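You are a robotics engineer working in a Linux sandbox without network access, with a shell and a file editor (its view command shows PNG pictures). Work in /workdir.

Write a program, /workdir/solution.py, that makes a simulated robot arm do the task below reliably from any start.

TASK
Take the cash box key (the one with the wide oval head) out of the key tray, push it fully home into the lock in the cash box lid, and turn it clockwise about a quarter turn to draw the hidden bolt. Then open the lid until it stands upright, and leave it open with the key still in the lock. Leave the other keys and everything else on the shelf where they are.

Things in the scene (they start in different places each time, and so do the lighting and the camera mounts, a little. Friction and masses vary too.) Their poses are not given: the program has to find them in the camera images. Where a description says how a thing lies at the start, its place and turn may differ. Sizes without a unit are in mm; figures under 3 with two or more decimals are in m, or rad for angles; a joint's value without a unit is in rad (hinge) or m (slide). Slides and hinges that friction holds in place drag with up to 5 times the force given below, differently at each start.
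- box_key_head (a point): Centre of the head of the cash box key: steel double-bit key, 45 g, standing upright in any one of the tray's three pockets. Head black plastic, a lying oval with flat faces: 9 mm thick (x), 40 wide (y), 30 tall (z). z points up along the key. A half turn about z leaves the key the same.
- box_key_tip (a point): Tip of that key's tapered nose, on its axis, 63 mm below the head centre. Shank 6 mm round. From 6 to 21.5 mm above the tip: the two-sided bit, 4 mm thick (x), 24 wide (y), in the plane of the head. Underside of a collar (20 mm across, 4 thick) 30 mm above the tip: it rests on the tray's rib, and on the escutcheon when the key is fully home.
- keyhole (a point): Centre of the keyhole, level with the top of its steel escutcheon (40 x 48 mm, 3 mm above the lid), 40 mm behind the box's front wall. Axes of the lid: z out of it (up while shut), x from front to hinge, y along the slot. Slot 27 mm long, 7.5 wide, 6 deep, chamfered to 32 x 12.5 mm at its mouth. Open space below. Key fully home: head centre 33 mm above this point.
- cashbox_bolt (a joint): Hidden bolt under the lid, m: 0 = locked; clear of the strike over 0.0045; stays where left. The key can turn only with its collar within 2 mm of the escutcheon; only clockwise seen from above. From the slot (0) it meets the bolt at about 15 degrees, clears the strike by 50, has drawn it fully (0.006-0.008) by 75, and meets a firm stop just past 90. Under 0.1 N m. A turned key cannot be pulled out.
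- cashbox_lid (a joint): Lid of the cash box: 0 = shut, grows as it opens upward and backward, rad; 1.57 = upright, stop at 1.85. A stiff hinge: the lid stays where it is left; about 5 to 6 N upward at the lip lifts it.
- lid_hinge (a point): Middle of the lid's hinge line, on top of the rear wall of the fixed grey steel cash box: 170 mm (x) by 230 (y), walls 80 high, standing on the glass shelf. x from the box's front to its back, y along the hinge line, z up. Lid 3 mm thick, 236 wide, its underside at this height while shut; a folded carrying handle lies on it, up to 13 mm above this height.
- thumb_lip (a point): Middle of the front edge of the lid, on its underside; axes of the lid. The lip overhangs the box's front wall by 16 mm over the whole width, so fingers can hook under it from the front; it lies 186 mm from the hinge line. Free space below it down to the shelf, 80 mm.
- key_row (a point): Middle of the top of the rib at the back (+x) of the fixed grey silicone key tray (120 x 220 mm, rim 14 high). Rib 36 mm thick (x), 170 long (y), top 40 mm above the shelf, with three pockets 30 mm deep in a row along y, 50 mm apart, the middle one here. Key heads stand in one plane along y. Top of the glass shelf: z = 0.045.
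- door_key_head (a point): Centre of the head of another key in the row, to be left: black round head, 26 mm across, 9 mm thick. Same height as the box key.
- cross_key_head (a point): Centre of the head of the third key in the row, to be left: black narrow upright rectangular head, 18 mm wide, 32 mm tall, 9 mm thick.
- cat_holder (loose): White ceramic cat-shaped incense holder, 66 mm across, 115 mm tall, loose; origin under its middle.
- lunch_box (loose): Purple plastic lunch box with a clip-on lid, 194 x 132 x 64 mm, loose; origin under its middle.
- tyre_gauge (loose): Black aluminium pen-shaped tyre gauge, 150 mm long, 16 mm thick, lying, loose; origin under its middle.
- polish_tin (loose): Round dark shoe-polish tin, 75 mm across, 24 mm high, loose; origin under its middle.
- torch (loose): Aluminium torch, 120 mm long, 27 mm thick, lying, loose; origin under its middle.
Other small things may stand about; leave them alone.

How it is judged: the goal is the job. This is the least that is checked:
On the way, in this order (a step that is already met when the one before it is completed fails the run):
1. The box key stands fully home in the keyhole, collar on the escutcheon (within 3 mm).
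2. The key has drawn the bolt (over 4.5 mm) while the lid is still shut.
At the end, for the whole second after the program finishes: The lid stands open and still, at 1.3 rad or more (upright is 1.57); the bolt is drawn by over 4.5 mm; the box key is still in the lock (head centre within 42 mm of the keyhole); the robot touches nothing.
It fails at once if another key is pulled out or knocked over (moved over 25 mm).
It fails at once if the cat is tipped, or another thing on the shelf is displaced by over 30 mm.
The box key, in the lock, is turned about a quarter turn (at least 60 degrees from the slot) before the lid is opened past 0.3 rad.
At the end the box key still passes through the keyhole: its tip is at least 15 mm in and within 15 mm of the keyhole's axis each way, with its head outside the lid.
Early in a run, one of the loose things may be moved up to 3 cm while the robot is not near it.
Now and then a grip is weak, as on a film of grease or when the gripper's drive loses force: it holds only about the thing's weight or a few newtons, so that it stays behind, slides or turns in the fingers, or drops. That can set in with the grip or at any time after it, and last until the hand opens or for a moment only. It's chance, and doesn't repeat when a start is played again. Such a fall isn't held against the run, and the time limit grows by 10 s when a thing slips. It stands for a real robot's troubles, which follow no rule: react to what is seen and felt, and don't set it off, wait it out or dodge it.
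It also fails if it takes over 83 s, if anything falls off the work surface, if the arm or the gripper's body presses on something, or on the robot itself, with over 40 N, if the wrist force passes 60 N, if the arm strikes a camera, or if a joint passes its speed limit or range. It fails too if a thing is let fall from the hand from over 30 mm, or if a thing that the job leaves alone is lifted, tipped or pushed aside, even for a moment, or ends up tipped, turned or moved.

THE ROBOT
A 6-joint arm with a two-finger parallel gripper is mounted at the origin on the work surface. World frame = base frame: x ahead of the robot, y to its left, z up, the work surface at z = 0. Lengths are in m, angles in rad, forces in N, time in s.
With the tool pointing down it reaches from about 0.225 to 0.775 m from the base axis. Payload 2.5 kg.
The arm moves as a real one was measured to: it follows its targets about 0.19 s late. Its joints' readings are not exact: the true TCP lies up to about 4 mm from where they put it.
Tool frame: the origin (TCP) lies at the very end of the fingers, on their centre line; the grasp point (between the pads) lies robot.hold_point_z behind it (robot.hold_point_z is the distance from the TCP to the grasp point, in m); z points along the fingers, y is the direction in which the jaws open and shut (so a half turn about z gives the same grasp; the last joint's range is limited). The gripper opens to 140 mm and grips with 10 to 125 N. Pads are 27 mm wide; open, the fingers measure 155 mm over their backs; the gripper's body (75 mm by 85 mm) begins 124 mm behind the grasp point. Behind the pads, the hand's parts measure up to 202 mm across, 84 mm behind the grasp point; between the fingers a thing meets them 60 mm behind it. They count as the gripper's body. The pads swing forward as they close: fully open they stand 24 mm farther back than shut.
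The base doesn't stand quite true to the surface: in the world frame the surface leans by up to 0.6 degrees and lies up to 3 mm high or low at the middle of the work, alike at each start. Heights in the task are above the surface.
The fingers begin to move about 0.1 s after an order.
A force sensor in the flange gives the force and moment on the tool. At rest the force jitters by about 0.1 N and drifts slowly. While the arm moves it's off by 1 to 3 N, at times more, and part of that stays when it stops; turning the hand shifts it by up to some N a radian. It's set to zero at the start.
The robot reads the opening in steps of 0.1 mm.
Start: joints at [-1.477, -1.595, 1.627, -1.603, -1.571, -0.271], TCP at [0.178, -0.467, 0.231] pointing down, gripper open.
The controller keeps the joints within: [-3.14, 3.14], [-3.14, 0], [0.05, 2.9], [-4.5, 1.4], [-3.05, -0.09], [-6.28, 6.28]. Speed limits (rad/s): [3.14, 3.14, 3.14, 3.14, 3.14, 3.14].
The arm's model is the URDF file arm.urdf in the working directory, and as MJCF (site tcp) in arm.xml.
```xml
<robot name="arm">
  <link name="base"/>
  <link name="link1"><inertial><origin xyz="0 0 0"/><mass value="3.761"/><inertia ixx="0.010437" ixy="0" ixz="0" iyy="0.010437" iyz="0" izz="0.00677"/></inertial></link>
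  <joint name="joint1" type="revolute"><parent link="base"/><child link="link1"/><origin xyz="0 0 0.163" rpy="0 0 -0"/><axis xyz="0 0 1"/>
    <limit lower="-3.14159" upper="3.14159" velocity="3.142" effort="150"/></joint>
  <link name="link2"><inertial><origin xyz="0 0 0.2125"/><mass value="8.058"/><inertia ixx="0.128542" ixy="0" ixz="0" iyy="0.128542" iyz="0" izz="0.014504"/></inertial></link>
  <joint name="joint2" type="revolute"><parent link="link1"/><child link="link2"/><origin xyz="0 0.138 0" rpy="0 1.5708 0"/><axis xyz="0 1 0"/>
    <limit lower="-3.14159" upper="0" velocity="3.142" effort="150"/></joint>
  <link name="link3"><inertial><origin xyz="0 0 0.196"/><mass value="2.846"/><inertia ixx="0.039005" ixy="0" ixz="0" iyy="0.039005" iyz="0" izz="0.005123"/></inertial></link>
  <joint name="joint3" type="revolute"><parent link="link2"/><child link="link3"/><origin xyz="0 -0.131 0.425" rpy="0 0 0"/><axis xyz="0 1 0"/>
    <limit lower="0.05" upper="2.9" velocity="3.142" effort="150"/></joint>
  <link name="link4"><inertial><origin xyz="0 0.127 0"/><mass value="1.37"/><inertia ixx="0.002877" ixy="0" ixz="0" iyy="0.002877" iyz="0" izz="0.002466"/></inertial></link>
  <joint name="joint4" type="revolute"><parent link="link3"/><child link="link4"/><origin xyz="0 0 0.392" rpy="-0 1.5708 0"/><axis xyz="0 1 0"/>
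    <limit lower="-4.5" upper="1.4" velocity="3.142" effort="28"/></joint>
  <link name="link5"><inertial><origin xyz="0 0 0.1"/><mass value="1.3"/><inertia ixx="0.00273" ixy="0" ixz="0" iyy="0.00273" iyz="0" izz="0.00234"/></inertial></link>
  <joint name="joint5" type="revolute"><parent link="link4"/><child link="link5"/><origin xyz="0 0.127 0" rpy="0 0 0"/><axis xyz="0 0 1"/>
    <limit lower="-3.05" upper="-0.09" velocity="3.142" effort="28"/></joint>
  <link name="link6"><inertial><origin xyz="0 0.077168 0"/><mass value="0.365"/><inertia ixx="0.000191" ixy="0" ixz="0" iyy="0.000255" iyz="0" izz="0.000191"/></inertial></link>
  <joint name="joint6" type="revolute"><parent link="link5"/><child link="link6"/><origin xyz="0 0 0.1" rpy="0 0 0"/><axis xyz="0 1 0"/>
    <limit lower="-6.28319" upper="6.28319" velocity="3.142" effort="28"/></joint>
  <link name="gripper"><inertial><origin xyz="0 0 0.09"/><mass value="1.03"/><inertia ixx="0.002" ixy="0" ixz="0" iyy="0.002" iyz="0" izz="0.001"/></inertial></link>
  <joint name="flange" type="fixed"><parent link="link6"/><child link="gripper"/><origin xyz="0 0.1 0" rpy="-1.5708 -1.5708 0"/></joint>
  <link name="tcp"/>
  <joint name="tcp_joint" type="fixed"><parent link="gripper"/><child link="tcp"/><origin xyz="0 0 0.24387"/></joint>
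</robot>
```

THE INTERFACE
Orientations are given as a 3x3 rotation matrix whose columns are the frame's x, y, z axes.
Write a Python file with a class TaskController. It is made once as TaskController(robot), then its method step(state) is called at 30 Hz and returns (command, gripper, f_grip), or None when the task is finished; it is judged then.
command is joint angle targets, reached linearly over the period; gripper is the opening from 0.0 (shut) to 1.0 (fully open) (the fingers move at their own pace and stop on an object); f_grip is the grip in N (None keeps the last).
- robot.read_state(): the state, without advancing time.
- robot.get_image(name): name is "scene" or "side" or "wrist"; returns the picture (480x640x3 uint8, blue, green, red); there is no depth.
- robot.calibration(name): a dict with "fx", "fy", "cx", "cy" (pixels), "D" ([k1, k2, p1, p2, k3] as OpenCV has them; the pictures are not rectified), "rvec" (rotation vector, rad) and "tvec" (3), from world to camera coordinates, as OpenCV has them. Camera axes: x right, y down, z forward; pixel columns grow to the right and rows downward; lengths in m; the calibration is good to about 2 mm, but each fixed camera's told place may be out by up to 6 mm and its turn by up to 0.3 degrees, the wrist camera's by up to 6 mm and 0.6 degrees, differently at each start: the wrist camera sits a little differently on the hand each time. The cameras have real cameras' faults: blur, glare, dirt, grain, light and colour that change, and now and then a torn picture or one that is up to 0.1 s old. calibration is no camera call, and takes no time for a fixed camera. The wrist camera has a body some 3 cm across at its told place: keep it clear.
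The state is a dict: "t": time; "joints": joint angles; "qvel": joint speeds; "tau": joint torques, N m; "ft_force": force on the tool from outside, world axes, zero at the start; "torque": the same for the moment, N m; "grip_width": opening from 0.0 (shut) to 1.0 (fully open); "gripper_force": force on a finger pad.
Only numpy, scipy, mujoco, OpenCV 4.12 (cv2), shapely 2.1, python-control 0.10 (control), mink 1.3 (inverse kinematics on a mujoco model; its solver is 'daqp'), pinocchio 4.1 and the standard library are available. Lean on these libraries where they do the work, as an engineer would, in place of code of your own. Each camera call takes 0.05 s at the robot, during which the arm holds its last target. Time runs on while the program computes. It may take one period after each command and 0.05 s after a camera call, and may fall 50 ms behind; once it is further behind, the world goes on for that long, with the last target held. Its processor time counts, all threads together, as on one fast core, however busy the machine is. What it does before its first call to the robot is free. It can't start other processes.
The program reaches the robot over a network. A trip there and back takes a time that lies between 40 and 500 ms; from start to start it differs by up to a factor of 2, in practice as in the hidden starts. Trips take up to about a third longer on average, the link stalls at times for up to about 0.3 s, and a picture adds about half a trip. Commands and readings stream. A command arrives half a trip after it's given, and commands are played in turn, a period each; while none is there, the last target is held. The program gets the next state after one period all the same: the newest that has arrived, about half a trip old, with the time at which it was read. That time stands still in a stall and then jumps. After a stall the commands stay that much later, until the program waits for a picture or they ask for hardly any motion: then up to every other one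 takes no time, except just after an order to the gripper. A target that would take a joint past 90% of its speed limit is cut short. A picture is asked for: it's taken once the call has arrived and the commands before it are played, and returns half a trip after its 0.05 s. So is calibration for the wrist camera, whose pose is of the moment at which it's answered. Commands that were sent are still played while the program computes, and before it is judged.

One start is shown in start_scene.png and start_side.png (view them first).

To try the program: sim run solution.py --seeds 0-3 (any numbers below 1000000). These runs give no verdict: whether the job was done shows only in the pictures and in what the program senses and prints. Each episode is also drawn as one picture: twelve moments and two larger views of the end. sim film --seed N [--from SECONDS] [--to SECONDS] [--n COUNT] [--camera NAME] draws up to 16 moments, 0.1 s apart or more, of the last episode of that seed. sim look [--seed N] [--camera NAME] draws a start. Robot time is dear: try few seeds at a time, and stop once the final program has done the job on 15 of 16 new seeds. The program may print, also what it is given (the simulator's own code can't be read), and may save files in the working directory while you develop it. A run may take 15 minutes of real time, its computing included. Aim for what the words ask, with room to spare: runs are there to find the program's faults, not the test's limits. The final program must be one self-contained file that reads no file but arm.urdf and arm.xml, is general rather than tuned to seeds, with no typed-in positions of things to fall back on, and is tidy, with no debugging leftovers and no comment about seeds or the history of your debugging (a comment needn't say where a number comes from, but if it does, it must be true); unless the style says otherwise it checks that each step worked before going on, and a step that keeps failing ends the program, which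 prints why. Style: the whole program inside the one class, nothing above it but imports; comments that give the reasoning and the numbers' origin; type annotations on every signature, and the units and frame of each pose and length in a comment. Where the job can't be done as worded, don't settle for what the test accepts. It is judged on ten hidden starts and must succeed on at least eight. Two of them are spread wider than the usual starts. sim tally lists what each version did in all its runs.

View /workdir/start_scene.png

View /workdir/start_side.png

```bash
cd /workdir; ls -la; cat arm.xml; sim --help; sim run --help; sim look --help; sim film --help; nproc
```

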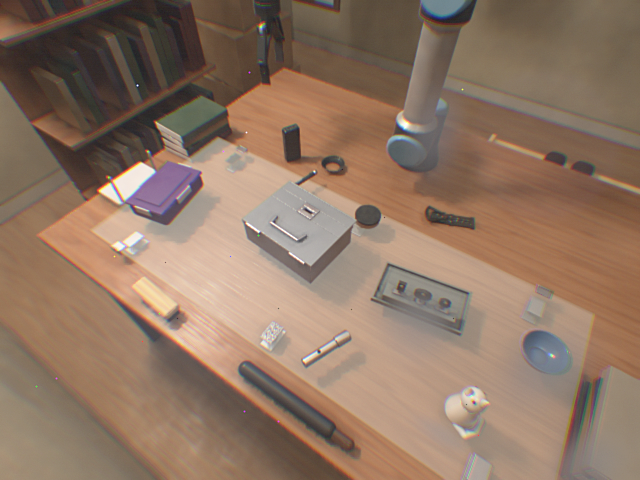

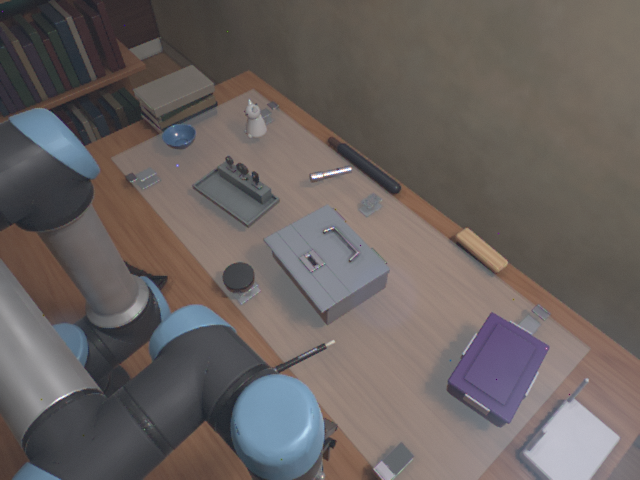

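```text
total 820
drwxr-xr-x  3 agent agent   4096 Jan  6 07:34 .
drwxr-xr-x 23 root  root    4096 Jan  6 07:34 ..
-rw-r--r--  1 agent agent   2854 Jan  1  1970 arm.urdf
-rw-r--r--  1 agent agent   1910 Jan  1  1970 arm.xml
drwxr-xr-x  2 agent agent   4096 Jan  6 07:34 pics
-rw-r--r--  1 agent agent 429196 Jan  1  1970 start_scene.png
-rw-r--r--  1 agent agent 388947 Jan  1  1970 start_side.png
<mujoco model="arm">
  <compiler angle="radian" eulerseq="XYZ"/>
  <worldbody>
    <body name="link1" pos="0 0 0.163" euler="0 0 -0">
      <joint name="joint1" axis="0 0 1" range="-3.14159 3.14159" armature="2.92"/>
      <inertial pos="0 0 0" mass="3.761" fullinertia="0.010437 0.010437 0.00677 0 0 0"/>
      <body name="link2" pos="0 0.138 0" euler="0 1.5708 0">
        <joint name="joint2" axis="0 1 0" range="-3.14159 0" armature="2.93"/>
        <inertial pos="0 0 0.2125" mass="8.058" fullinertia="0.128542 0.128542 0.014504 0 0 0"/>
        <body name="link3" pos="0 -0.131 0.425" euler="0 0 0">
          <joint name="joint3" axis="0 1 0" range="0.05 2.9" armature="2.59"/>
          <inertial pos="0 0 0.196" mass="2.846" fullinertia="0.039005 0.039005 0.005123 0 0 0"/>
          <body name="link4" pos="0 0 0.392" euler="-0 1.5708 0">
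            <joint name="joint4" axis="0 1 0" range="-4.5 1.4" armature="0.304"/>
            <inertial pos="0 0.127 0" mass="1.37" fullinertia="0.002877 0.002877 0.002466 0 0 0"/>
            <body name="link5" pos="0 0.127 0" euler="0 0 0">
              <joint name="joint5" axis="0 0 1" range="-3.05 -0.09" armature="0.299"/>
              <inertial pos="0 0 0.1" mass="1.3" fullinertia="0.00273 0.00273 0.00234 0 0 0"/>
              <body name="link6" pos="0 0 0.1" euler="0 0 0">
                <joint name="joint6" axis="0 1 0" range="-6.28319 6.28319" armature="0.292"/>
                <inertial pos="0 0.077168 0" mass="0.365" fullinertia="0.000191 0.000255 0.000191 0 0 0"/>
                <body name="gripper" pos="0 0.1 0" euler="-1.5708 -1.5708 0">
                  <inertial pos="0 0 0.090" mass="1.03" diaginertia="0.002 0.002 0.001"/>
                  <site name="tcp" pos="0 0 0.24387"/>
                </body>
              </body>
            </body>
          </body>
        </body>
      </body>
    </body>
  </worldbody>
</mujoco>usage: sim [-h] {run,look,film,tally} ...

positional arguments:
  {run,look,film,tally}

options:
  -h, --help            show this help message and exit
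usage: sim run [-h] [--seeds SEEDS] [--film] program

positional arguments:
  program

options:
  -h, --help     show this help message and exit
  --seeds SEEDS
  --film
usage: sim look [-h] [--seed SEED] [--camera CAMERA]

options:
  -h, --help       show this help message and exit
  --seed SEED
  --camera CAMERA
usage: sim film [-h] [--seed SEED] [--from START] [--to STOP] [--n N]
                [--camera CAMERA]

options:
  -h, --help       show this help message and exit
  --seed SEED
  --from START
  --to STOP
  --n N
  --camera CAMERA
4
```

```bash
cd /workdir; for s in 1 2 3 4 5 6; do sim look --seed $s; done; sim look --seed 1 --camera wrist; ls pics; python -c "import matplotlib; print(matplotlib.__version__)"; python --version
```

```text
picture: /workdir/pics/look_1.png
picture: /workdir/pics/look_2.png
picture: /workdir/pics/look_3.png
picture: /workdir/pics/look_4.png
picture: /workdir/pics/look_5.png
picture: /workdir/pics/look_6.png
picture: /workdir/pics/look_7.png
look_1.png
look_2.png
look_3.png
look_4.png
look_5.png
look_6.png
look_7.png
3.11.2
Python 3.13.15
```

```bash
cd /workdir; python -c "
import cv2,numpy as np
ims=[cv2.imread(f'pics/look_{i}.png') for i in range(1,8)]
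print([i.shape for i in ims])
cv2.imwrite('m.png',np.vstack([np.hstack(ims[0:2]),np.hstack(ims[2:4]),np.hstack(ims[4:6])]))
"
```

View /workdir/m.png

View /workdir/pics/look_7.png

```text
[(480, 640, 3), (480, 640, 3), (480, 640, 3), (480, 640, 3), (480, 640, 3), (480, 640, 3), (480, 640, 3)]
```

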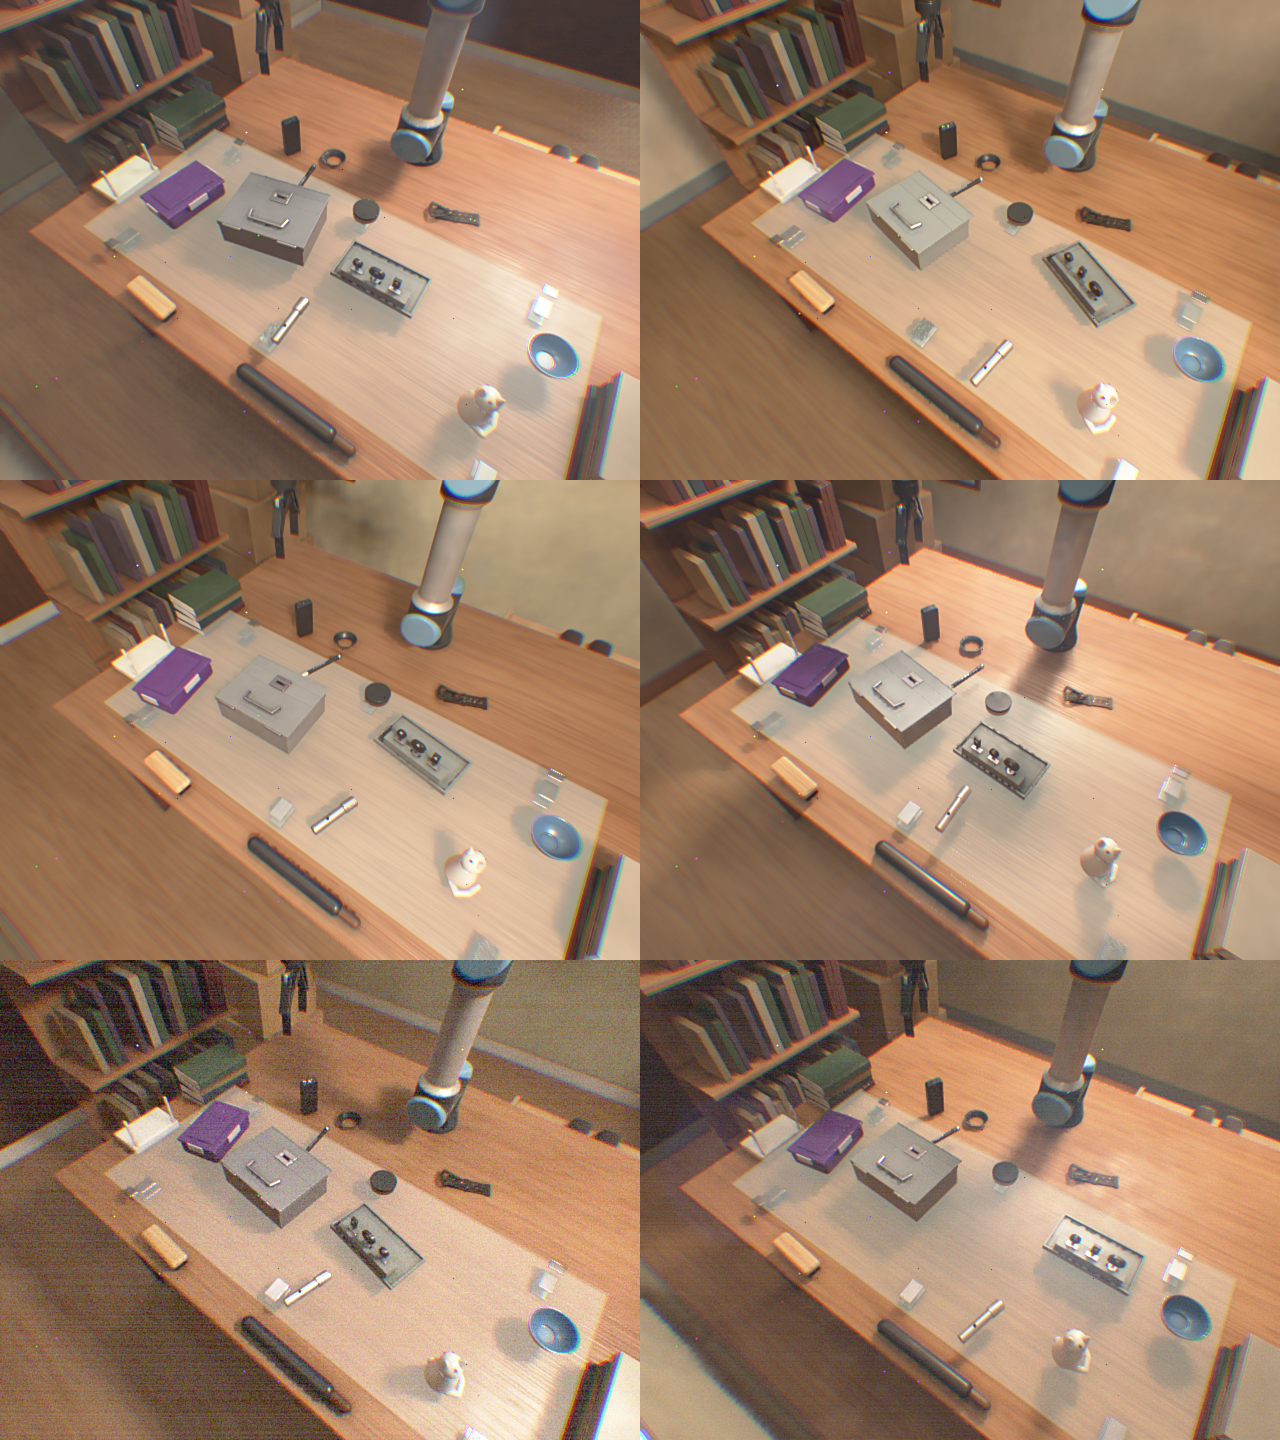

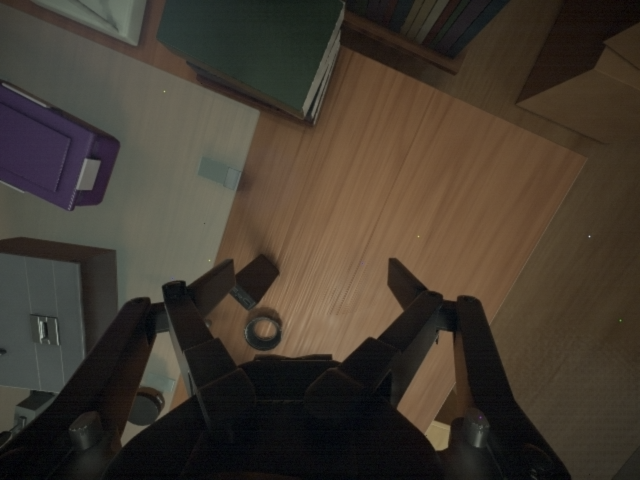

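```bash
cd /workdir; mkdir -p dev data; cat > dev/p0.py <<'E'
import numpy as np, cv2, mujoco, pickle, time
class TaskController:
    def __init__(s, robot):
        s.r=robot; s.n=0
        s.m=mujoco.MjModel.from_xml_path('arm.xml'); s.d=mujoco.MjData(s.m)
        print('hold',robot.hold_point_z, [a for a in dir(robot) if not a.startswith('_')])
    def step(s, st):
        s.n+=1
        np.set_printoptions(precision=4,suppress=True)
        if s.n==1:
            print(st); s.q=np.array(st['joints'])
            s.d.qpos[:]=s.q; mujoco.mj_kinematics(s.m,s.d)
            R=s.d.site_xmat[0].reshape(3,3);p=s.d.site_xpos[0]
            print(R,p)
            for c in ('scene','side','wrist'):
                k=s.r.calibration(c); print(c,k, s.r.read_state()['t'])
                Rc=cv2.Rodrigues(np.array(k['rvec'],float))[0]; C=-Rc.T@np.array(k['tvec'])
                print(C, Rc.T)
                im=s.r.get_image(c); print(s.r.read_state()['t'])
            print('in tool',R.T@(C-p),R.T@Rc.T)
        print(s.n,st['t'])
        if s.n>8: return None
        return s.q,1.0,None
E
time sim run dev/p0.py --seeds 1
```

```text
seed 1: ran (2.42 s)
  peaks (forces smoothed over 0.04 s; joint_speed as a share of its limit): {'wrist_N': 0.03, 'joint_speed': 0.0}
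  printed:
    hold 0.0188 ['MotionError', 'calibration', 'get_image', 'hold_point_z', 'read_state']
    {'t': 0.0, 'joints': array([-1.4773, -1.5945,  1.6272, -1.6035, -1.5708, -0.2713]), 'qvel': array([ 0.0003,  0.0002, -0.0005, -0.    ,  0.0018,  0.001 ]), 'tau': array([  0.0177, -22.4123, -23.7369,  -2.6655,   0.0104,   0.0044]), 'ft_force': array([0., 0., 0.]), 'torque': array([0.0052, 0.0035, 0.002 ]), 'gripper_force': 0.0, 'grip_width': 1.0000857142857142}
    [[ 0.3568 -0.9342 -0.    ]
     [-0.9342 -0.3568  0.    ]
     [-0.      0.     -1.    ]] [ 0.1784 -0.4671  0.2312]
    scene {'fx': 367.67999999999995, 'fy': 367.67999999999995, 'cx': 319.5, 'cy': 239.5, 'D': array([0., 0., 0., 0., 0.]), 'rvec': array([ 1.2714,  2.4086, -0.7838]), 'tvec': array([ 0.3414, -0.3042,  1.2715])} 0.0
    [1.0274 0.2674 0.836 ] [[-0.56    0.6609 -0.4995]
     [ 0.8283  0.4576 -0.3233]
     [ 0.0149 -0.5948 -0.8037]]
    0.1583
    side {'fx': 489.59, 'fy': 489.59, 'cx': 316.41, 'cy': 217.19, 'D': array([0., 0., 0., 0., 0.]), 'rvec': array([ 2.3252, -0.8776,  0.2738]), 'tvec': array([-0.4657,  0.3638,  1.0615])} 0.1583
    [ 0.1247 -0.6106  1.043 ] [[ 0.7565 -0.5224  0.3934]
     [-0.6535 -0.5794  0.4871]
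     [-0.0265 -0.6256 -0.7797]]
    0.3833
    wrist {'fx': 229.4194398682043, 'fy': 230.11532125205932, 'cx': 324.9879736408567, 'cy': 238.55897858319605, 'D': array([0., 0., 0., 0., 0.]), 'rvec': array([-0.5589,  3.032 ,  0.3367]), 'tvec': array([-0.0087,  0.4588,  0.5684])} 0.5
    [ 0.196  -0.5378  0.4538] [[-0.9343 -0.3478 -0.0784]
     [-0.3566  0.9115  0.205 ]
     [ 0.0002  0.2194 -0.9756]]
    0.725
    in tool [ 0.0723  0.0087 -0.2226] [[-0.0002 -0.9756 -0.2194]
     [ 1.     -0.0002  0.0001]
     [-0.0001 -0.2194  0.9756]]
    1 0.0
    2 0.7583
    3 0.7833
    4 0.8167
    5 0.85
    6 0.875
    7 0.925
    8 0.9583
    9 0.9833
seed 1 drawn, picture: /workdir/pics/film_1_1.png
1 run

real	0m6.243s
user	0m0.026s
sys	0m0.009s
```

```bash
cd /workdir; cat > dev/p1.py <<'E'
import numpy as np, cv2, mujoco, pickle, time, os
from scipy.spatial.transform import Rotation as Ro
class TaskController:
    def __init__(s, robot):
        s.r=robot; s.g=None; s.log=[]
        s.m=mujoco.MjModel.from_xml_path('arm.xml'); s.d=mujoco.MjData(s.m)
    def fk(s,q):
        s.d.qpos[:]=q; mujoco.mj_kinematics(s.m,s.d); mujoco.mj_comPos(s.m,s.d)
        return s.d.site_xpos[0].copy(), s.d.site_xmat[0].reshape(3,3).copy()
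    def ik(s,p,R,q):
        q=q.copy();J=np.zeros((6,6))
        for i in range(100):
            a,B=s.fk(q); e=np.r_[p-a,Ro.from_matrix(R@B.T).as_rotvec()]
            if np.abs(e).max()<1e-6:break
            mujoco.mj_jacSite(s.m,s.d,J[:3],J[3:],0); dq=np.linalg.solve(J,e); q+=dq*min(1,.2/np.abs(dq).max())
        return q
    def go(s,p,yaw,T):
        c,n=np.cos(yaw),np.sin(yaw); R=np.array([[c,n,0],[n,-c,0],[0,0,-1]])
        q1=s.ik(np.array(p),R,s.q);q0=s.q.copy();N=int(T*30)
        for i in range(1,N+1):
            u=i/N;s.q=q0+(q1-q0)*(10*u**3-15*u**4+6*u**5); yield
        for i in range(14): yield
    def snap(s,c):
        im=s.r.get_image(c);k=s.r.calibration(c);s.log.append(dict(cam=c,im=im,cal=k,q=s.r.read_state()['joints'],qc=s.q.copy(),t=s.st['t']))
    def run(s):
        s.q=np.array(s.st['joints']);s.grip=1.
        s.snap('scene');s.snap('side')
        s.grip=.3
        yield from s.go([.38,.03,.33],0,2.2)
        s.snap('wrist')
        yield from s.go([.45,-.1,.24],0,1.2)
        s.snap('wrist')
        yield from s.go([.48,.18,.22],np.pi/2,1.6)
        s.snap('wrist')
        n=len(os.listdir('data'))
        pickle.dump(s.log,open(f'data/a{n}.pkl','wb'));print(n)
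    def step(s, st):
        s.st=st
        if s.g is None:s.g=s.run()
        try: next(s.g)
        except StopIteration: return None
        return s.q,s.grip,None
E
time sim run dev/p1.py --seeds 1-6; ls data
```

```text
seed 1: ran (9.17 s)
  peaks (forces smoothed over 0.04 s; joint_speed as a share of its limit): {'wrist_N': 1.09, 'joint_speed': 0.34}
  printed:
    0
seed 2: ran (9.22 s)
  peaks (forces smoothed over 0.04 s; joint_speed as a share of its limit): {'wrist_N': 1.0, 'joint_speed': 0.34}
  printed:
    2
seed 3: ran (9.3 s)
  peaks (forces smoothed over 0.04 s; joint_speed as a share of its limit): {'wrist_N': 1.03, 'joint_speed': 0.34}
  printed:
    1
seed 4: ran (9.31 s)
  peaks (forces smoothed over 0.04 s; joint_speed as a share of its limit): {'wrist_N': 1.44, 'joint_speed': 0.34}
  printed:
    3
seed 5: ran (10.07 s)
  peaks (forces smoothed over 0.04 s; joint_speed as a share of its limit): {'wrist_N': 1.86, 'joint_speed': 0.34}
  printed:
    4
seed 6: ran (9.58 s)
  peaks (forces smoothed over 0.04 s; joint_speed as a share of its limit): {'wrist_N': 1.63, 'joint_speed': 0.34}
  printed:
    5
seed 1 drawn, picture: /workdir/pics/film_7_1.png
seed 2 drawn, picture: /workdir/pics/film_7_2.png
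seed 3 drawn, picture: /workdir/pics/film_7_3.png
seed 4 drawn, picture: /workdir/pics/film_7_4.png
seed 5 drawn, picture: /workdir/pics/film_7_5.png
seed 6 drawn, picture: /workdir/pics/film_7_6.png
6 run
a0.pkl
a1.pkl
a2.pkl
a3.pkl
a4.pkl
a5.pkl

real	0m26.898s
user	0m0.030s
sys	0m0.007s
```

```bash
cd /workdir; cat > dev/v.py <<'E'
import pickle,cv2,numpy as np,mujoco
np.set_printoptions(precision=4,suppress=True)
m=mujoco.MjModel.from_xml_path('arm.xml');d=mujoco.MjData(m)
rows=[]
for i in range(6):
    L=pickle.load(open(f'data/a{i}.pkl','rb'))
    rows.append(np.hstack([l['im'] for l in L[2:]]))
    for l in L:
        k=l['cal'];Rc=cv2.Rodrigues(np.array(k['rvec'],float))[0]; C=-Rc.T@np.array(k['tvec'])
        if l['cam']=='wrist':
            d.qpos[:]=l['q'];mujoco.mj_kinematics(m,d);R=d.site_xmat[0].reshape(3,3);p=d.site_xpos[0]
            print(i,R.T@(C-p),cv2.Rodrigues(R.T@Rc.T)[0].ravel(),k['fx'],k['cx'],k['D'],(l['q']-l['qc'])*1e3)
        else: print(i,l['cam'],C,k['fx'],k['D'])
cv2.imwrite('m.png',np.vstack(rows[:3]));cv2.imwrite('m2.png',np.vstack(rows[3:]))
E
python dev/v.py
```

View /workdir/m.png

View /workdir/m2.png

```text
0 scene [1.0274 0.2674 0.836 ] 367.67999999999995 [0. 0. 0. 0. 0.]
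0 side [ 0.1247 -0.6106  1.043 ] 489.59 [0. 0. 0. 0. 0.]
0 [ 0.0723  0.0087 -0.2226] [-0.1738 -0.1736  1.564 ] 229.4194398682043 324.9879736408567 [0. 0. 0. 0. 0.] [-0.0098  0.0026 -0.0049 -0.007   0.0048 -0.0014]
0 [ 0.0723  0.0087 -0.2226] [-0.1738 -0.1736  1.5641] 229.4194398682043 324.9879736408567 [0. 0. 0. 0. 0.] [ 0.0142 -0.003  -0.0046  0.0215  0.0051  0.0106]
0 [ 0.0723  0.0087 -0.2226] [-0.1738 -0.1736  1.564 ] 229.4194398682043 324.9879736408567 [0. 0. 0. 0. 0.] [-0.0106 -0.0004 -0.0039  0.0044 -0.004   0.018 ]
1 scene [1.0433 0.2794 0.8614] 367.67999999999995 [0. 0. 0. 0. 0.]
1 side [ 0.1046 -0.6009  1.0294] 489.59 [0. 0. 0. 0. 0.]
1 [ 0.0723  0.0087 -0.2226] [-0.1738 -0.1736  1.564 ] 229.4194398682043 324.9879736408567 [0. 0. 0. 0. 0.] [-0.0098  0.0026 -0.0049 -0.007   0.0048 -0.0014]
1 [ 0.0723  0.0087 -0.2226] [-0.1738 -0.1736  1.5641] 229.4194398682043 324.9879736408567 [0. 0. 0. 0. 0.] [ 0.0142 -0.003  -0.0046  0.0215  0.0051  0.0106]
1 [ 0.0723  0.0087 -0.2226] [-0.1738 -0.1736  1.564 ] 229.4194398682043 324.9879736408567 [0. 0. 0. 0. 0.] [-0.0106 -0.0004 -0.0039  0.0044 -0.004   0.03  ]
2 scene [1.0441 0.2948 0.8602] 367.67999999999995 [0. 0. 0. 0. 0.]
2 side [ 0.1211 -0.6068  1.0648] 489.59 [0. 0. 0. 0. 0.]
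2 [ 0.0723  0.0087 -0.2226] [-0.1738 -0.1736  1.564 ] 229.4194398682043 324.9879736408567 [0. 0. 0. 0. 0.] [-0.0098  0.0026 -0.0049 -0.007   0.0048 -0.0014]
2 [ 0.0723  0.0087 -0.2226] [-0.1738 -0.1736  1.564 ] 229.4194398682043 324.9879736408567 [0. 0. 0. 0. 0.] [ 0.0022 -0.003  -0.0046  0.0095  0.0051  0.0106]
2 [ 0.0723  0.0087 -0.2226] [-0.1738 -0.1736  1.5641] 229.4194398682043 324.9879736408567 [0. 0. 0. 0. 0.] [-0.0106 -0.0004  0.0081  0.0044 -0.004   0.018 ]
3 scene [1.0409 0.3045 0.8612] 367.67999999999995 [0. 0. 0. 0. 0.]
3 side [ 0.1404 -0.6378  1.0572] 489.59 [0. 0. 0. 0. 0.]
3 [ 0.0723  0.0087 -0.2226] [-0.1738 -0.1736  1.564 ] 229.4194398682043 324.9879736408567 [0. 0. 0. 0. 0.] [-0.0098  0.0026  0.0071 -0.007   0.0048 -0.0014]
3 [ 0.0723  0.0087 -0.2226] [-0.1738 -0.1736  1.564 ] 229.4194398682043 324.9879736408567 [0. 0. 0. 0. 0.] [ 0.0382 -0.027  -0.0166  0.0575  0.0051  0.0466]
3 [ 0.0723  0.0087 -0.2226] [-0.1738 -0.1736  1.5641] 229.4194398682043 324.9879736408567 [0. 0. 0. 0. 0.] [-0.0106 -0.0004 -0.0039  0.0044 -0.004   0.018 ]
4 scene [1.0311 0.2765 0.8602] 367.67999999999995 [0. 0. 0. 0. 0.]
4 side [ 0.1078 -0.6139  1.0485] 489.59 [0. 0. 0. 0. 0.]
4 [ 0.0723  0.0087 -0.2226] [-0.1738 -0.1736  1.564 ] 229.4194398682043 324.9879736408567 [0. 0. 0. 0. 0.] [-0.0098  0.0026 -0.0049  0.005   0.0048 -0.0014]
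4 [ 0.0723  0.0087 -0.2226] [-0.1738 -0.1736  1.564 ] 229.4194398682043 324.9879736408567 [0. 0. 0. 0. 0.] [ 0.0022 -0.003  -0.0046  0.0095 -0.0069  0.0106]
4 [ 0.0723  0.0087 -0.2226] [-0.1738 -0.1736  1.564 ] 229.4194398682043 324.9879736408567 [0. 0. 0. 0. 0.] [ 0.0014 -0.0004 -0.0039 -0.0076 -0.004   0.006 ]
5 scene [1.0265 0.2828 0.867 ] 367.67999999999995 [0. 0. 0. 0. 0.]
5 side [ 0.1253 -0.6243  1.0417] 489.59 [0. 0. 0. 0. 0.]
5 [ 0.0723  0.0087 -0.2226] [-0.1738 -0.1736  1.564 ] 229.4194398682043 324.9879736408567 [0. 0. 0. 0. 0.] [-0.0578  0.0146  0.0071 -0.019   0.0048 -0.0014]
5 [ 0.0723  0.0087 -0.2226] [-0.1738 -0.1736  1.564 ] 229.4194398682043 324.9879736408567 [0. 0. 0. 0. 0.] [ 0.0022 -0.003  -0.0046  0.0095  0.0051  0.0106]
5 [ 0.0723  0.0087 -0.2226] [-0.1738 -0.1736  1.564 ] 229.4194398682043 324.9879736408567 [0. 0. 0. 0. 0.] [-0.0106 -0.0004 -0.0039  0.0044 -0.004   0.018 ]
```

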